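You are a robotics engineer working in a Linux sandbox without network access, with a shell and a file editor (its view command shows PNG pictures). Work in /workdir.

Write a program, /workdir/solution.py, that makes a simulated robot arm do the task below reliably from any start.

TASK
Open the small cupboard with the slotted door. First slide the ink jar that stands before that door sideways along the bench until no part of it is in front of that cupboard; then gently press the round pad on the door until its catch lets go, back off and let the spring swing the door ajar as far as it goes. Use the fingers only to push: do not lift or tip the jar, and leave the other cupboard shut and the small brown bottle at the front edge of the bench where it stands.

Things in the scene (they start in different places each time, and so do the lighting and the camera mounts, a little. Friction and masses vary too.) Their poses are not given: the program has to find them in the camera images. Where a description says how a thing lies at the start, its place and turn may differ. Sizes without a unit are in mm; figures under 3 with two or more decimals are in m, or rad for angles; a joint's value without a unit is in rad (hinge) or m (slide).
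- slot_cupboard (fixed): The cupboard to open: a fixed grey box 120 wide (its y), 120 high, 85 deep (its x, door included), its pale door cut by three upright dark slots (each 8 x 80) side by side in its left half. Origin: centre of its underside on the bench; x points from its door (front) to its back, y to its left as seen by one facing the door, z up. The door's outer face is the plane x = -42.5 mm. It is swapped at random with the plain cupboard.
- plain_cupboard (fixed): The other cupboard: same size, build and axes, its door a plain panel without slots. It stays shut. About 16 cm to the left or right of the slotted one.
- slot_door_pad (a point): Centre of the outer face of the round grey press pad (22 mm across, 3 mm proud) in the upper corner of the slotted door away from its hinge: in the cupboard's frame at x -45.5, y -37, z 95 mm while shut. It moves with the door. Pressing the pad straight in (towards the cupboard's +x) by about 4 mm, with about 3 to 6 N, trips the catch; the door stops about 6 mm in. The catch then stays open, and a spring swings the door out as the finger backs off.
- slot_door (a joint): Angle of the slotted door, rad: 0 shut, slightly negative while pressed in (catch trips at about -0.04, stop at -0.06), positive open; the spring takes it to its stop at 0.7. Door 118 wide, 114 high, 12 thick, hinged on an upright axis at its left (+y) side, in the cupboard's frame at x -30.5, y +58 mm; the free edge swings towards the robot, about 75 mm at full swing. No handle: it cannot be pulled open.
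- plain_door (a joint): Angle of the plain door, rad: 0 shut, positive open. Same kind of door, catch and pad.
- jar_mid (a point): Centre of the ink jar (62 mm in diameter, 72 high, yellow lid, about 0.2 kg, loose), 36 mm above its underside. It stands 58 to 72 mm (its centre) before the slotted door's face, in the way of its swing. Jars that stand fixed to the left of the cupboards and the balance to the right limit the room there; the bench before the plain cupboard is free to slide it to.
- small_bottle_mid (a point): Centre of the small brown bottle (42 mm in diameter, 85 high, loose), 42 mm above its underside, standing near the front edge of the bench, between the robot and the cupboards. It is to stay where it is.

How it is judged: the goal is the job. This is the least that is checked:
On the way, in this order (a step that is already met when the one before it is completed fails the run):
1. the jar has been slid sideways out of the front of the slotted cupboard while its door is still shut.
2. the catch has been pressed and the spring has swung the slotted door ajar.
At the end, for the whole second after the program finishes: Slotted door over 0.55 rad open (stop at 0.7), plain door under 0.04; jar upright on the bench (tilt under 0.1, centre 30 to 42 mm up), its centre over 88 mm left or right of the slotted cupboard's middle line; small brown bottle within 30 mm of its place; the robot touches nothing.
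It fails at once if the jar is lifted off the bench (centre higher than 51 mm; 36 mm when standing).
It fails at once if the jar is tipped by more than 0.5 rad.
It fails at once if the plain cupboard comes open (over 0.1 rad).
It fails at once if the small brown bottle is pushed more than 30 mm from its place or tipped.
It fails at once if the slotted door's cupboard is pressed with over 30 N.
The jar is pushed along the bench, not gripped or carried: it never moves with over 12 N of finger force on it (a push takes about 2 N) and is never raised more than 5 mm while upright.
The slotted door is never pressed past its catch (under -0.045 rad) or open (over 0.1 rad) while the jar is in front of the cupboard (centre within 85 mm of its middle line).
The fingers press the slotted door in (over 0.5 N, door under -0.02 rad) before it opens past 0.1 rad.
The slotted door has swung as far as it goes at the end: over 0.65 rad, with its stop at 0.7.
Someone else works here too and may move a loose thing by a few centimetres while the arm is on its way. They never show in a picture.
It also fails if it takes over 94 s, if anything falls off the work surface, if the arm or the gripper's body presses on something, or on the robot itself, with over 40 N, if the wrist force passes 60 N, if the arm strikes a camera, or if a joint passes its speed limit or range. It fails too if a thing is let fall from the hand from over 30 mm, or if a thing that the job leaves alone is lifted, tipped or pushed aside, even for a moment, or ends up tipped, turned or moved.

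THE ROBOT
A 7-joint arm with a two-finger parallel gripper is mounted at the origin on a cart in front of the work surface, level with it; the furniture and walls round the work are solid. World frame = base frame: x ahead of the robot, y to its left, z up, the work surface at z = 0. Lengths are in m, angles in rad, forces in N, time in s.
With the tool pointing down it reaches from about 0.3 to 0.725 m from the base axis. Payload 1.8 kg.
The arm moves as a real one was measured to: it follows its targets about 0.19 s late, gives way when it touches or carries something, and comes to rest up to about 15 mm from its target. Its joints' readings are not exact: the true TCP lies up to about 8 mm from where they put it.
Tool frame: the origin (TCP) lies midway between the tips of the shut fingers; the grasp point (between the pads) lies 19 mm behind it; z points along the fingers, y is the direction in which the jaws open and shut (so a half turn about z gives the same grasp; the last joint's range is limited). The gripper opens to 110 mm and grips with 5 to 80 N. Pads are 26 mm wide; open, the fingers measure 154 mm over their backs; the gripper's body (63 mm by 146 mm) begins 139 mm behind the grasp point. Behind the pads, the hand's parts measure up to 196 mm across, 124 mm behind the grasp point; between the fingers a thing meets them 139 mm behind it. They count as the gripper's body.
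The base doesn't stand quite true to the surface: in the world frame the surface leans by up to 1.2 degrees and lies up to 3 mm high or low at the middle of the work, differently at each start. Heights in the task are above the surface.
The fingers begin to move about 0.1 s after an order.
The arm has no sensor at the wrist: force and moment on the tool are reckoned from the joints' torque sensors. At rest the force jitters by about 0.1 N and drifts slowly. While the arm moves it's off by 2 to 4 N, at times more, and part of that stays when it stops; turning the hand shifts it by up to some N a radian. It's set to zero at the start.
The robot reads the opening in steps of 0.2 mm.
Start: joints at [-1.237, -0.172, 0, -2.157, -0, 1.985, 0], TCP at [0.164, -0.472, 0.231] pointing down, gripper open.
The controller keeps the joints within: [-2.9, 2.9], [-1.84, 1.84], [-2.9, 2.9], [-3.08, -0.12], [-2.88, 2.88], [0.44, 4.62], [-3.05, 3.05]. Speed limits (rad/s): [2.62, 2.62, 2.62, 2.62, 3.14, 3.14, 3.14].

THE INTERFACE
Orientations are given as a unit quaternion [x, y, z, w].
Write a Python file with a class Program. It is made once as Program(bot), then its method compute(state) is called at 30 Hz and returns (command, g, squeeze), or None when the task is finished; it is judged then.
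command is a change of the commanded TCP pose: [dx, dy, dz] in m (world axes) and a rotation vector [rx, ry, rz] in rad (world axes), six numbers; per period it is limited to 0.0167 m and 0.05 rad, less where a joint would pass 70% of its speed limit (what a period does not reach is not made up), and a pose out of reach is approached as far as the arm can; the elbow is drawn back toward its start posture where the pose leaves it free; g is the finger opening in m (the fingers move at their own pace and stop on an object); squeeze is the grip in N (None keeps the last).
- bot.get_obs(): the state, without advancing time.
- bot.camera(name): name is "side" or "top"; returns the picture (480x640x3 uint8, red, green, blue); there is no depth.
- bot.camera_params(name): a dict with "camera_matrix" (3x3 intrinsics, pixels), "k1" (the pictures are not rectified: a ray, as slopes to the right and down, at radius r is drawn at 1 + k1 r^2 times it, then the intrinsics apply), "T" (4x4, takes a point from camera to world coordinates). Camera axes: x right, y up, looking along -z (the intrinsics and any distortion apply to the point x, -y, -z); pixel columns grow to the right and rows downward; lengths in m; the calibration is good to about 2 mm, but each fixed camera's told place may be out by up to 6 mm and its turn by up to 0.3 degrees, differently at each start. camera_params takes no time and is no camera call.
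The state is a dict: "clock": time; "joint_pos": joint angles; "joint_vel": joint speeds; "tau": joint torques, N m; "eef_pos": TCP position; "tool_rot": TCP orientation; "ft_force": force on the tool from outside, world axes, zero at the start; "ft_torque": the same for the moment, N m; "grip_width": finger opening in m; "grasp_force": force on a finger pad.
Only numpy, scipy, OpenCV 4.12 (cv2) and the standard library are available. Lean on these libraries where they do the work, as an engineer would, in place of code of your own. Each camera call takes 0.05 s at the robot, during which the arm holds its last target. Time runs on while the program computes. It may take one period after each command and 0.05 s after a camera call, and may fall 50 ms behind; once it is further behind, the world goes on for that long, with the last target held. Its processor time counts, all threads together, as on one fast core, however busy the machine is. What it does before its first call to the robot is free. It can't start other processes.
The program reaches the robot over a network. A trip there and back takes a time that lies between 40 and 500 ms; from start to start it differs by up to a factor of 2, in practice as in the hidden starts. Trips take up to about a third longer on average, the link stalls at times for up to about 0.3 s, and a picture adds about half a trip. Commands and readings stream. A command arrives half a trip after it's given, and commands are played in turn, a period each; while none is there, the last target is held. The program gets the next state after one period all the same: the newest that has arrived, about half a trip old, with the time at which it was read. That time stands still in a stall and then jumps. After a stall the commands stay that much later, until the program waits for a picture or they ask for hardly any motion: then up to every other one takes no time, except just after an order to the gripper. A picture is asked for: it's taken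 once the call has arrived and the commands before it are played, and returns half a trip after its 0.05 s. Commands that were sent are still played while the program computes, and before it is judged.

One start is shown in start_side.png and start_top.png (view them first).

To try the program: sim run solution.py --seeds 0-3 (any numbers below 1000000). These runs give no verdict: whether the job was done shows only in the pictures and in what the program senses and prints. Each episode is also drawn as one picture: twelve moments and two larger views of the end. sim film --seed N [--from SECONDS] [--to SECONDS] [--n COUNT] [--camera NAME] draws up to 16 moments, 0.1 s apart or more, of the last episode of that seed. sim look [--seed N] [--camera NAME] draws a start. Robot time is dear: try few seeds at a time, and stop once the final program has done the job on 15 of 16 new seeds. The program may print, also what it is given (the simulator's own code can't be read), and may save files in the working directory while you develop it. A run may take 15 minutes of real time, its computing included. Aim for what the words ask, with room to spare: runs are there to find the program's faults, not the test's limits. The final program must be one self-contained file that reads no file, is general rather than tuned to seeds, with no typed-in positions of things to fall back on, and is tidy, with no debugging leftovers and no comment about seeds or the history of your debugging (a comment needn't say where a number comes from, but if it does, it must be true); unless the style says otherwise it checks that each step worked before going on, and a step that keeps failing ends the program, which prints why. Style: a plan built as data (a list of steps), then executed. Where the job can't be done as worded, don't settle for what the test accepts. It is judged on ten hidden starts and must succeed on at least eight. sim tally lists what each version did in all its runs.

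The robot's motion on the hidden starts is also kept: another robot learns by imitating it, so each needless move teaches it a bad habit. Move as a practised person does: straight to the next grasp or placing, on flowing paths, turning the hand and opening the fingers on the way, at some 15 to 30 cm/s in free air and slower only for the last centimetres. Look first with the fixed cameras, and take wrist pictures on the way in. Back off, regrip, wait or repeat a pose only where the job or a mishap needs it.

View /workdir/start_side.png

View /workdir/start_top.png

```bash
cd /workdir; ls -la; sim --help; nproc; python3 -V
```

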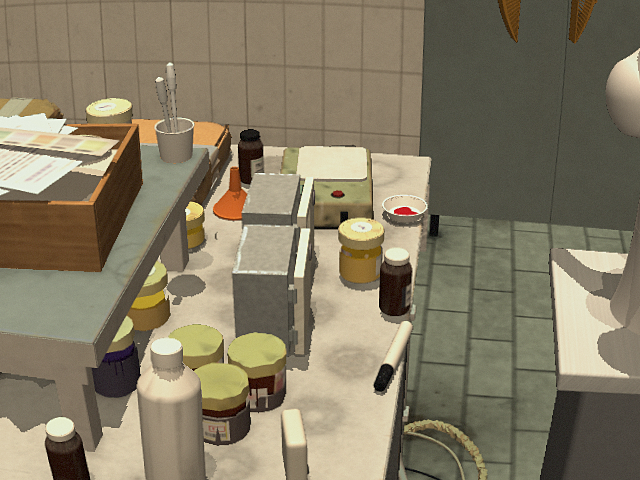

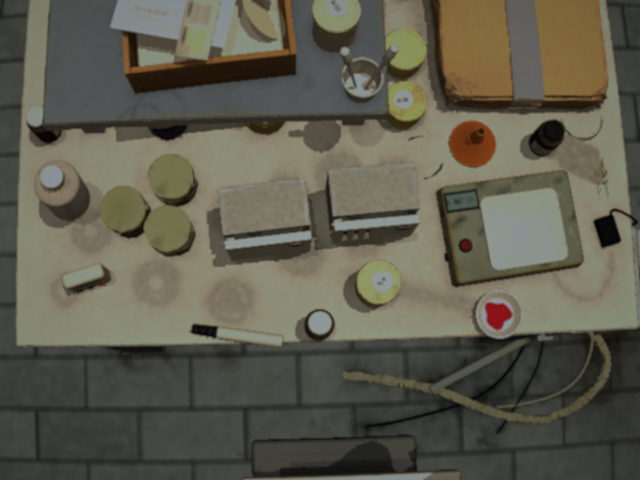

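```text
total 868
drwxr-xr-x  3 agent agent   4096 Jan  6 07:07 .
drwxr-xr-x 23 root  root    4096 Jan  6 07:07 ..
drwxr-xr-x  2 agent agent   4096 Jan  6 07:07 pics
-rw-r--r--  1 agent agent 514522 Jan  1  1970 start_side.png
-rw-r--r--  1 agent agent 357532 Jan  1  1970 start_top.png
usage: sim [-h] {run,look,film,tally} ...

positional arguments:
  {run,look,film,tally}

options:
  -h, --help            show this help message and exit
4
Python 3.13.15
```

```bash
cd /workdir; for c in run look film tally; do sim $c --help; done; ls pics; python3 -c "import scipy,numpy,cv2;print(scipy.__version__,numpy.__version__)"; python3 -c "import matplotlib"
sim look --seed 1; ls pics
```

```text
usage: sim run [-h] [--seeds SEEDS] [--film] program

positional arguments:
  program

options:
  -h, --help     show this help message and exit
  --seeds SEEDS
  --film
usage: sim look [-h] [--seed SEED] [--camera CAMERA]

options:
  -h, --help       show this help message and exit
  --seed SEED
  --camera CAMERA
usage: sim film [-h] [--seed SEED] [--from START] [--to STOP] [--n N]
                [--camera CAMERA]

options:
  -h, --help       show this help message and exit
  --seed SEED
  --from START
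  --to STOP
  --n N
  --camera CAMERA
usage: sim tally [-h] [program]

positional arguments:
  program

options:
  -h, --help  show this help message and exit
1.16.1 2.3.5
picture: /workdir/pics/look_1.png
look_1.png
Traceback (most recent call last):
  File "<string>", line 1, in <module>
    import matplotlib
ModuleNotFoundError: No module named 'matplotlib'
```

```bash
cd /workdir; mkdir -p data; cat > grab.py <<'E'
import numpy as np, pickle, time, os
class Program:
    def __init__(s,bot):
        s.bot=bot
    def compute(s,st):
        b=s.bot
        d={n:(b.camera(n),b.camera_params(n)) for n in('top','side')}
        d['top2']=b.camera('top'); d['st']=st
        import hashlib
        h=hashlib.md5(d['top'][0].tobytes()).hexdigest()[:6]
        pickle.dump(d,open(f'data/{h}.pkl','wb'))
        print('saved',h,st['clock'],b.get_obs()['clock'])
        return None
E
sim run grab.py --seeds 0-11; ls data pics
```

View /workdir/pics/look_1.png

```text
seed 0: ran (2.75 s)
  peaks (forces smoothed over 0.04 s; joint_speed as a share of its limit): {'wrist_N': 0.04, 'joint_speed': 0.0}
  printed:
    saved cd24a6 0.0 1.3083
seed 1: ran (3.26 s)
  peaks (forces smoothed over 0.04 s; joint_speed as a share of its limit): {'wrist_N': 0.06, 'joint_speed': 0.0}
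  printed:
    saved 440287 0.0 1.7583
seed 2: ran (2.45 s)
  peaks (forces smoothed over 0.04 s; joint_speed as a share of its limit): {'wrist_N': 0.07, 'joint_speed': 0.0}
  printed:
    saved 547fdd 0.0 1.0417
seed 3: ran (2.61 s)
  peaks (forces smoothed over 0.04 s; joint_speed as a share of its limit): {'wrist_N': 0.06, 'joint_speed': 0.0}
  printed:
    saved 4494b5 0.0 1.1833
seed 4: ran (2.84 s)
  peaks (forces smoothed over 0.04 s; joint_speed as a share of its limit): {'wrist_N': 0.06, 'joint_speed': 0.0}
  printed:
    saved dfef02 0.0 1.3833
seed 5: ran (3.28 s)
  peaks (forces smoothed over 0.04 s; joint_speed as a share of its limit): {'wrist_N': 0.08, 'joint_speed': 0.0}
  printed:
    saved 8276a9 0.0 1.775
seed 6: ran (2.97 s)
  peaks (forces smoothed over 0.04 s; joint_speed as a share of its limit): {'wrist_N': 0.06, 'joint_speed': 0.0}
  printed:
    saved 89310b 0.0 1.5
seed 7: ran (2.73 s)
  peaks (forces smoothed over 0.04 s; joint_speed as a share of its limit): {'wrist_N': 0.07, 'joint_speed': 0.0}
  printed:
    saved 6241f5 0.0 1.2917
seed 8: ran (2.56 s)
  peaks (forces smoothed over 0.04 s; joint_speed as a share of its limit): {'wrist_N': 0.05, 'joint_speed': 0.0}
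  printed:
    saved 86967d 0.0 1.1417
seed 9: ran (2.68 s)
  peaks (forces smoothed over 0.04 s; joint_speed as a share of its limit): {'wrist_N': 0.06, 'joint_speed': 0.0}
  printed:
    saved 36c303 0.0 1.2417
seed 10: ran (2.6 s)
  peaks (forces smoothed over 0.04 s; joint_speed as a share of its limit): {'wrist_N': 0.07, 'joint_speed': 0.0}
  printed:
    saved 14f9e1 0.0 1.175
seed 11: ran (2.73 s)
  peaks (forces smoothed over 0.04 s; joint_speed as a share of its limit): {'wrist_N': 0.06, 'joint_speed': 0.0}
  printed:
    saved feeaf6 0.0 1.2917
12 run
data:
14f9e1.pkl
36c303.pkl
440287.pkl
4494b5.pkl
547fdd.pkl
6241f5.pkl
8276a9.pkl
86967d.pkl
89310b.pkl
cd24a6.pkl
dfef02.pkl
feeaf6.pkl

pics:
look_1.png
```

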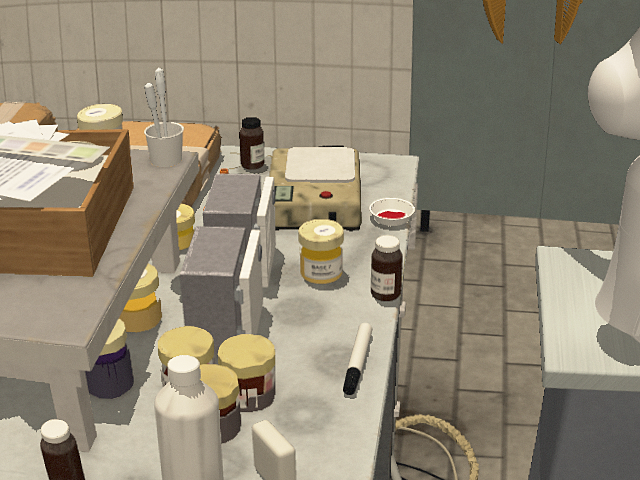

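```bash
cd /workdir; i=0; for h in cd24a6 440287 547fdd 4494b5 dfef02 8276a9 89310b 6241f5 86967d 36c303 14f9e1 feeaf6; do mv data/$h.pkl data/s$i.pkl; i=$((i+1)); done
cat > m.py <<'E'
import pickle,numpy as np,cv2
np.set_printoptions(precision=4,suppress=True)
D=[pickle.load(open(f'data/s{i}.pkl','rb')) for i in range(12)]
for i in (0,1):
  print(D[i]['top'][1],D[i]['side'][1])
print(D[0]['st'])
for n,(x0,x1,y0,y1) in dict(top=(170,490,130,370),side=(150,470,140,380)).items():
  t=[cv2.resize(d[n][0][y0:y1,x0:x1,::-1],None,fx=1.5,fy=1.5,interpolation=cv2.INTER_CUBIC) for d in D]
  cv2.imwrite(f'pics/m_{n}.png',np.vstack([np.hstack(t[i:i+4]) for i in (0,4,8)]))
E
python3 m.py
```

View /workdir/pics/m_top.png

View /workdir/pics/m_side.png

```text
{'camera_matrix': array([[953.9821,   0.    , 312.6236],
       [  0.    , 953.9821, 238.5316],
       [  0.    ,   0.    ,   1.    ]]), 'k1': -0.34037189116307237, 'T': array([[ 0.0026,  0.9898, -0.1421,  0.2981],
       [-1.    ,  0.0013, -0.0093,  0.0618],
       [-0.009 ,  0.1421,  0.9898,  1.3881],
       [ 0.    ,  0.    ,  0.    ,  1.    ]])} {'camera_matrix': array([[1026.0788,    0.    ,  312.6866],
       [   0.    , 1026.0788,  255.1235],
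       [   0.    ,    0.    ,    1.    ]]), 'k1': -0.5199125586794524, 'T': array([[-0.9866,  0.0711, -0.1469,  0.27  ],
       [-0.1627, -0.5008,  0.8501,  1.1777],
       [-0.0131,  0.8626,  0.5057,  0.7591],
       [ 0.    ,  0.    ,  0.    ,  1.    ]])}
{'camera_matrix': array([[953.9821,   0.    , 312.6236],
       [  0.    , 953.9821, 238.5316],
       [  0.    ,   0.    ,   1.    ]]), 'k1': -0.34037189116307237, 'T': array([[-0.0191,  0.9946, -0.1016,  0.3203],
       [-0.9998, -0.0184,  0.0077,  0.0681],
       [ 0.0058,  0.1017,  0.9948,  1.3834],
       [ 0.    ,  0.    ,  0.    ,  1.    ]])} {'camera_matrix': array([[1026.0788,    0.    ,  312.6866],
       [   0.    , 1026.0788,  255.1235],
       [   0.    ,    0.    ,    1.    ]]), 'k1': -0.5199125586794524, 'T': array([[-0.9892,  0.0835, -0.1205,  0.3   ],
       [-0.1463, -0.5057,  0.8502,  1.1919],
       [ 0.0101,  0.8586,  0.5125,  0.7687],
       [ 0.    ,  0.    ,  0.    ,  1.    ]])}
{'clock': 0.0, 'joint_pos': array([-1.237 , -0.1727,  0.    , -2.1599, -0.    ,  1.9853,  0.    ]), 'joint_vel': array([-0.0006, -0.0005, -0.    ,  0.0003,  0.0007,  0.0006,  0.0003]), 'tau': array([ -0.0999, -26.7697,  -0.2757,  25.5409,   0.7475,   2.7605,
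         0.038 ]), 'eef_pos': array([ 0.1635, -0.4713,  0.2301]), 'tool_rot': array([ 0.8147, -0.5798, -0.0008, -0.0005]), 'ft_force': array([0., 0., 0.]), 'ft_torque': array([-0.0017, -0.0011, -0.0025]), 'grasp_force': 0.0, 'grip_width': 0.11044999999999999}
```

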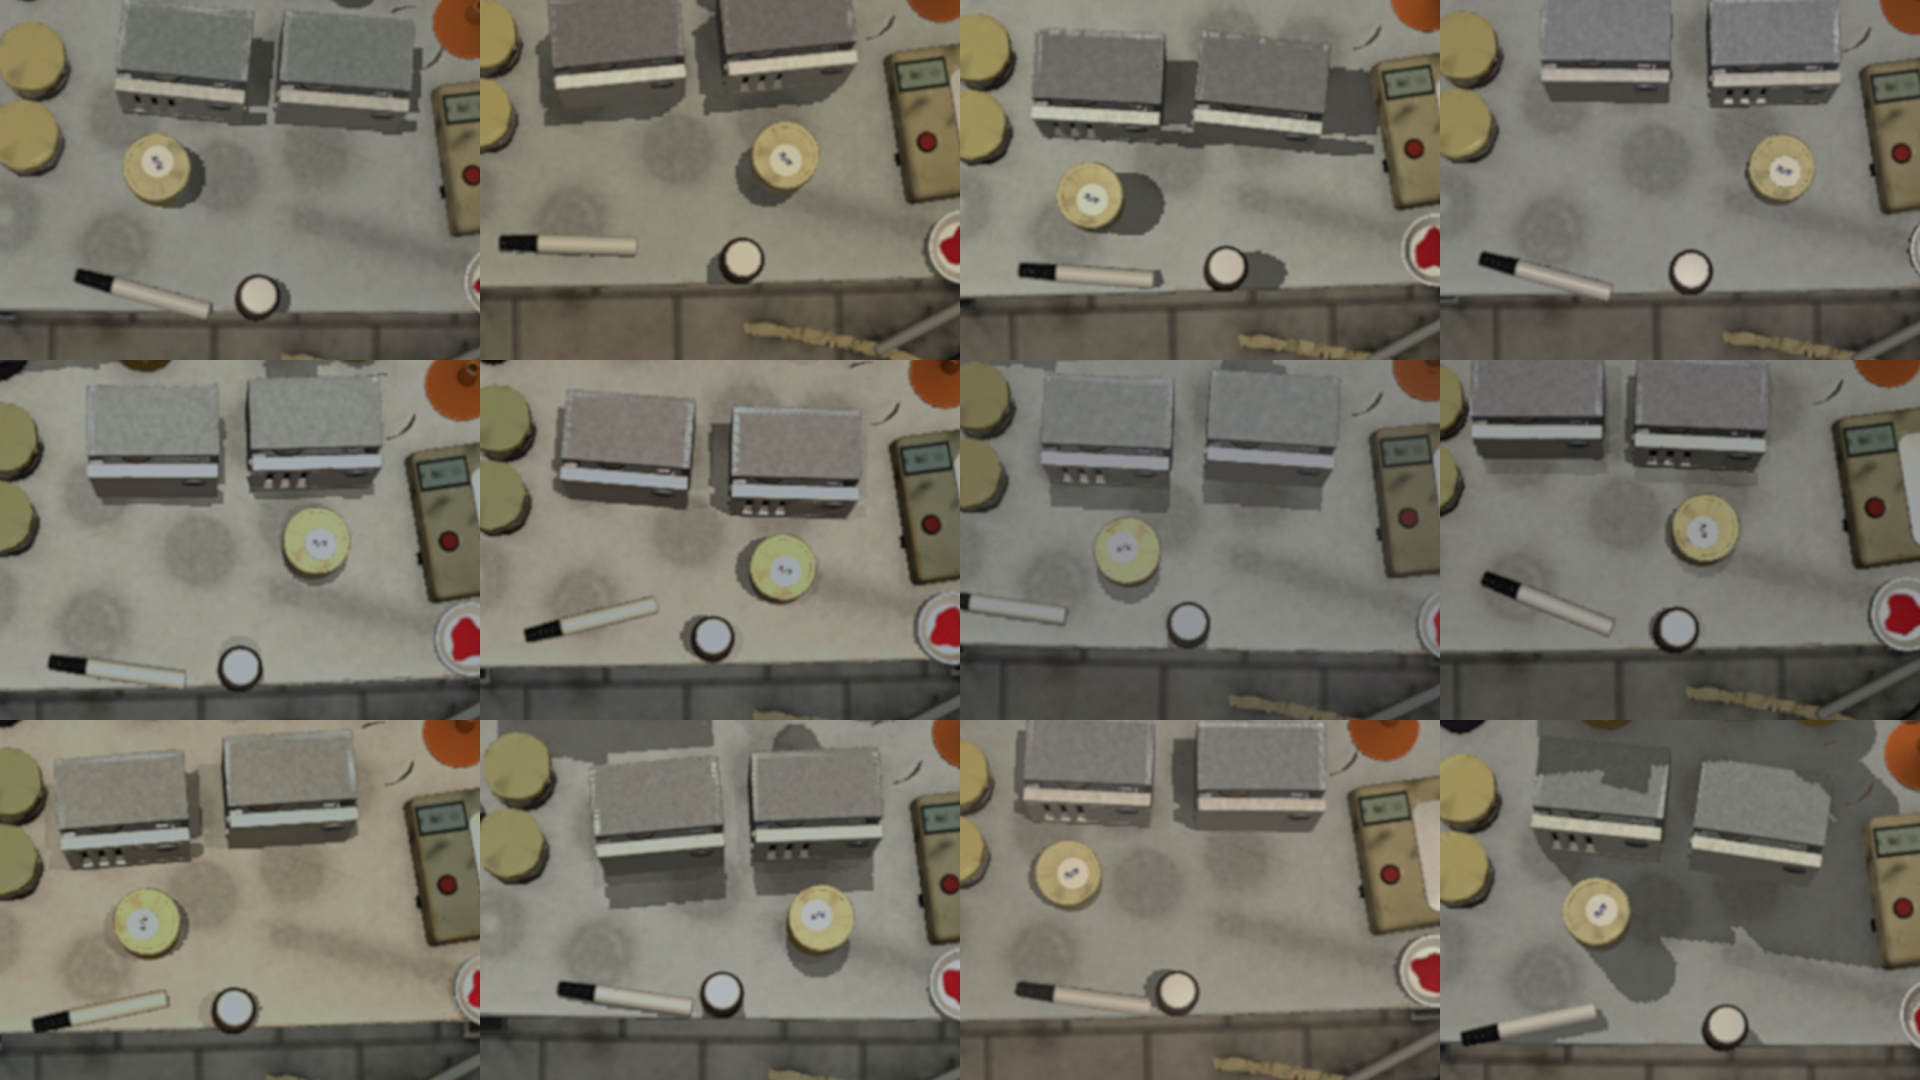

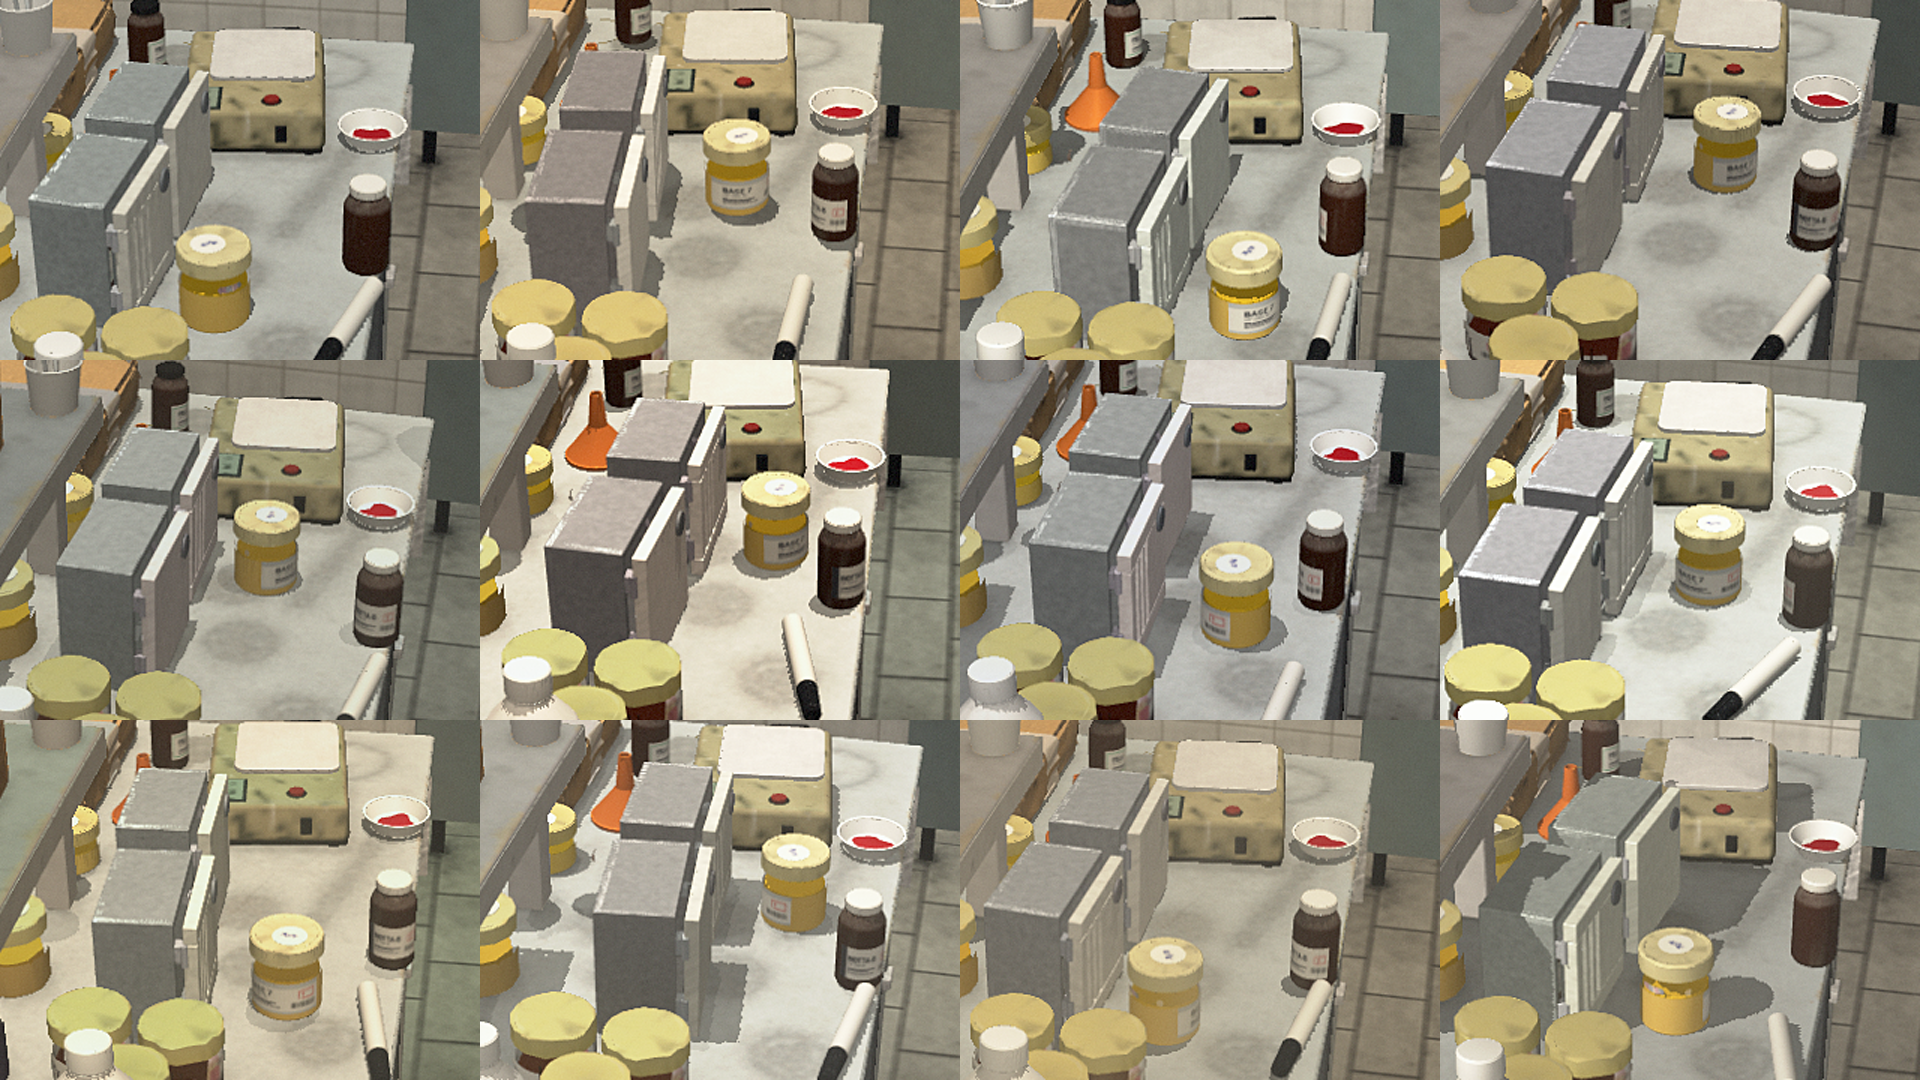

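```bash
cd /workdir; cat > m.py <<'E'
import pickle,numpy as np,cv2
D=[pickle.load(open(f'data/s{i}.pkl','rb')) for i in range(12)]
def proj(p,P):
    T=p['T'];c=(P-T[:3,3])@T[:3,:3];s=np.stack([c[...,0],-c[...,1]],-1)/-c[...,2:]
    s=s*(1+p['k1']*(s**2).sum(-1,keepdims=True));K=p['camera_matrix']
    return s*K[0,0]+K[:2,2]
def ortho(im,p,z,res=0.0005,X=(0.70,0.28),Y=(0.36,-0.28)):
    xs=np.arange(X[0],X[1],-res);ys=np.arange(Y[0],Y[1],-res)
    P=np.stack(list(np.meshgrid(xs,ys,indexing='ij'))+[np.full((len(xs),len(ys)),z)],-1)
    o=cv2.remap(im,proj(p,P).astype(np.float32),None,cv2.INTER_CUBIC)[...,::-1].copy()
    for x in np.arange(.3,.7,.05):
        r=int((X[0]-x)/res);cv2.line(o,(0,r),(20,r),(0,255,255));cv2.putText(o,f'{x:.2f}',(22,r),0,.5,(0,255,255))
    for y in np.arange(-.25,.36,.05):
        r=int((Y[0]-y)/res);cv2.line(o,(r,0),(r,20),(0,255,255));cv2.putText(o,f'{y:.2f}',(r,35),0,.5,(0,255,255))
    return o
if __name__=='__main__':
  cv2.imwrite('pics/a.png',np.vstack([ortho(*D[i]['top'],.117) for i in (2,5)]))
  cv2.imwrite('pics/b.png',np.hstack([cv2.resize(D[i]['side'][0][150:370,190:440,::-1],None,fx=4,fy=4,interpolation=cv2.INTER_CUBIC) for i in (2,5)]))
E
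python3 m.py
```

View /workdir/pics/a.png

View /workdir/pics/b.png

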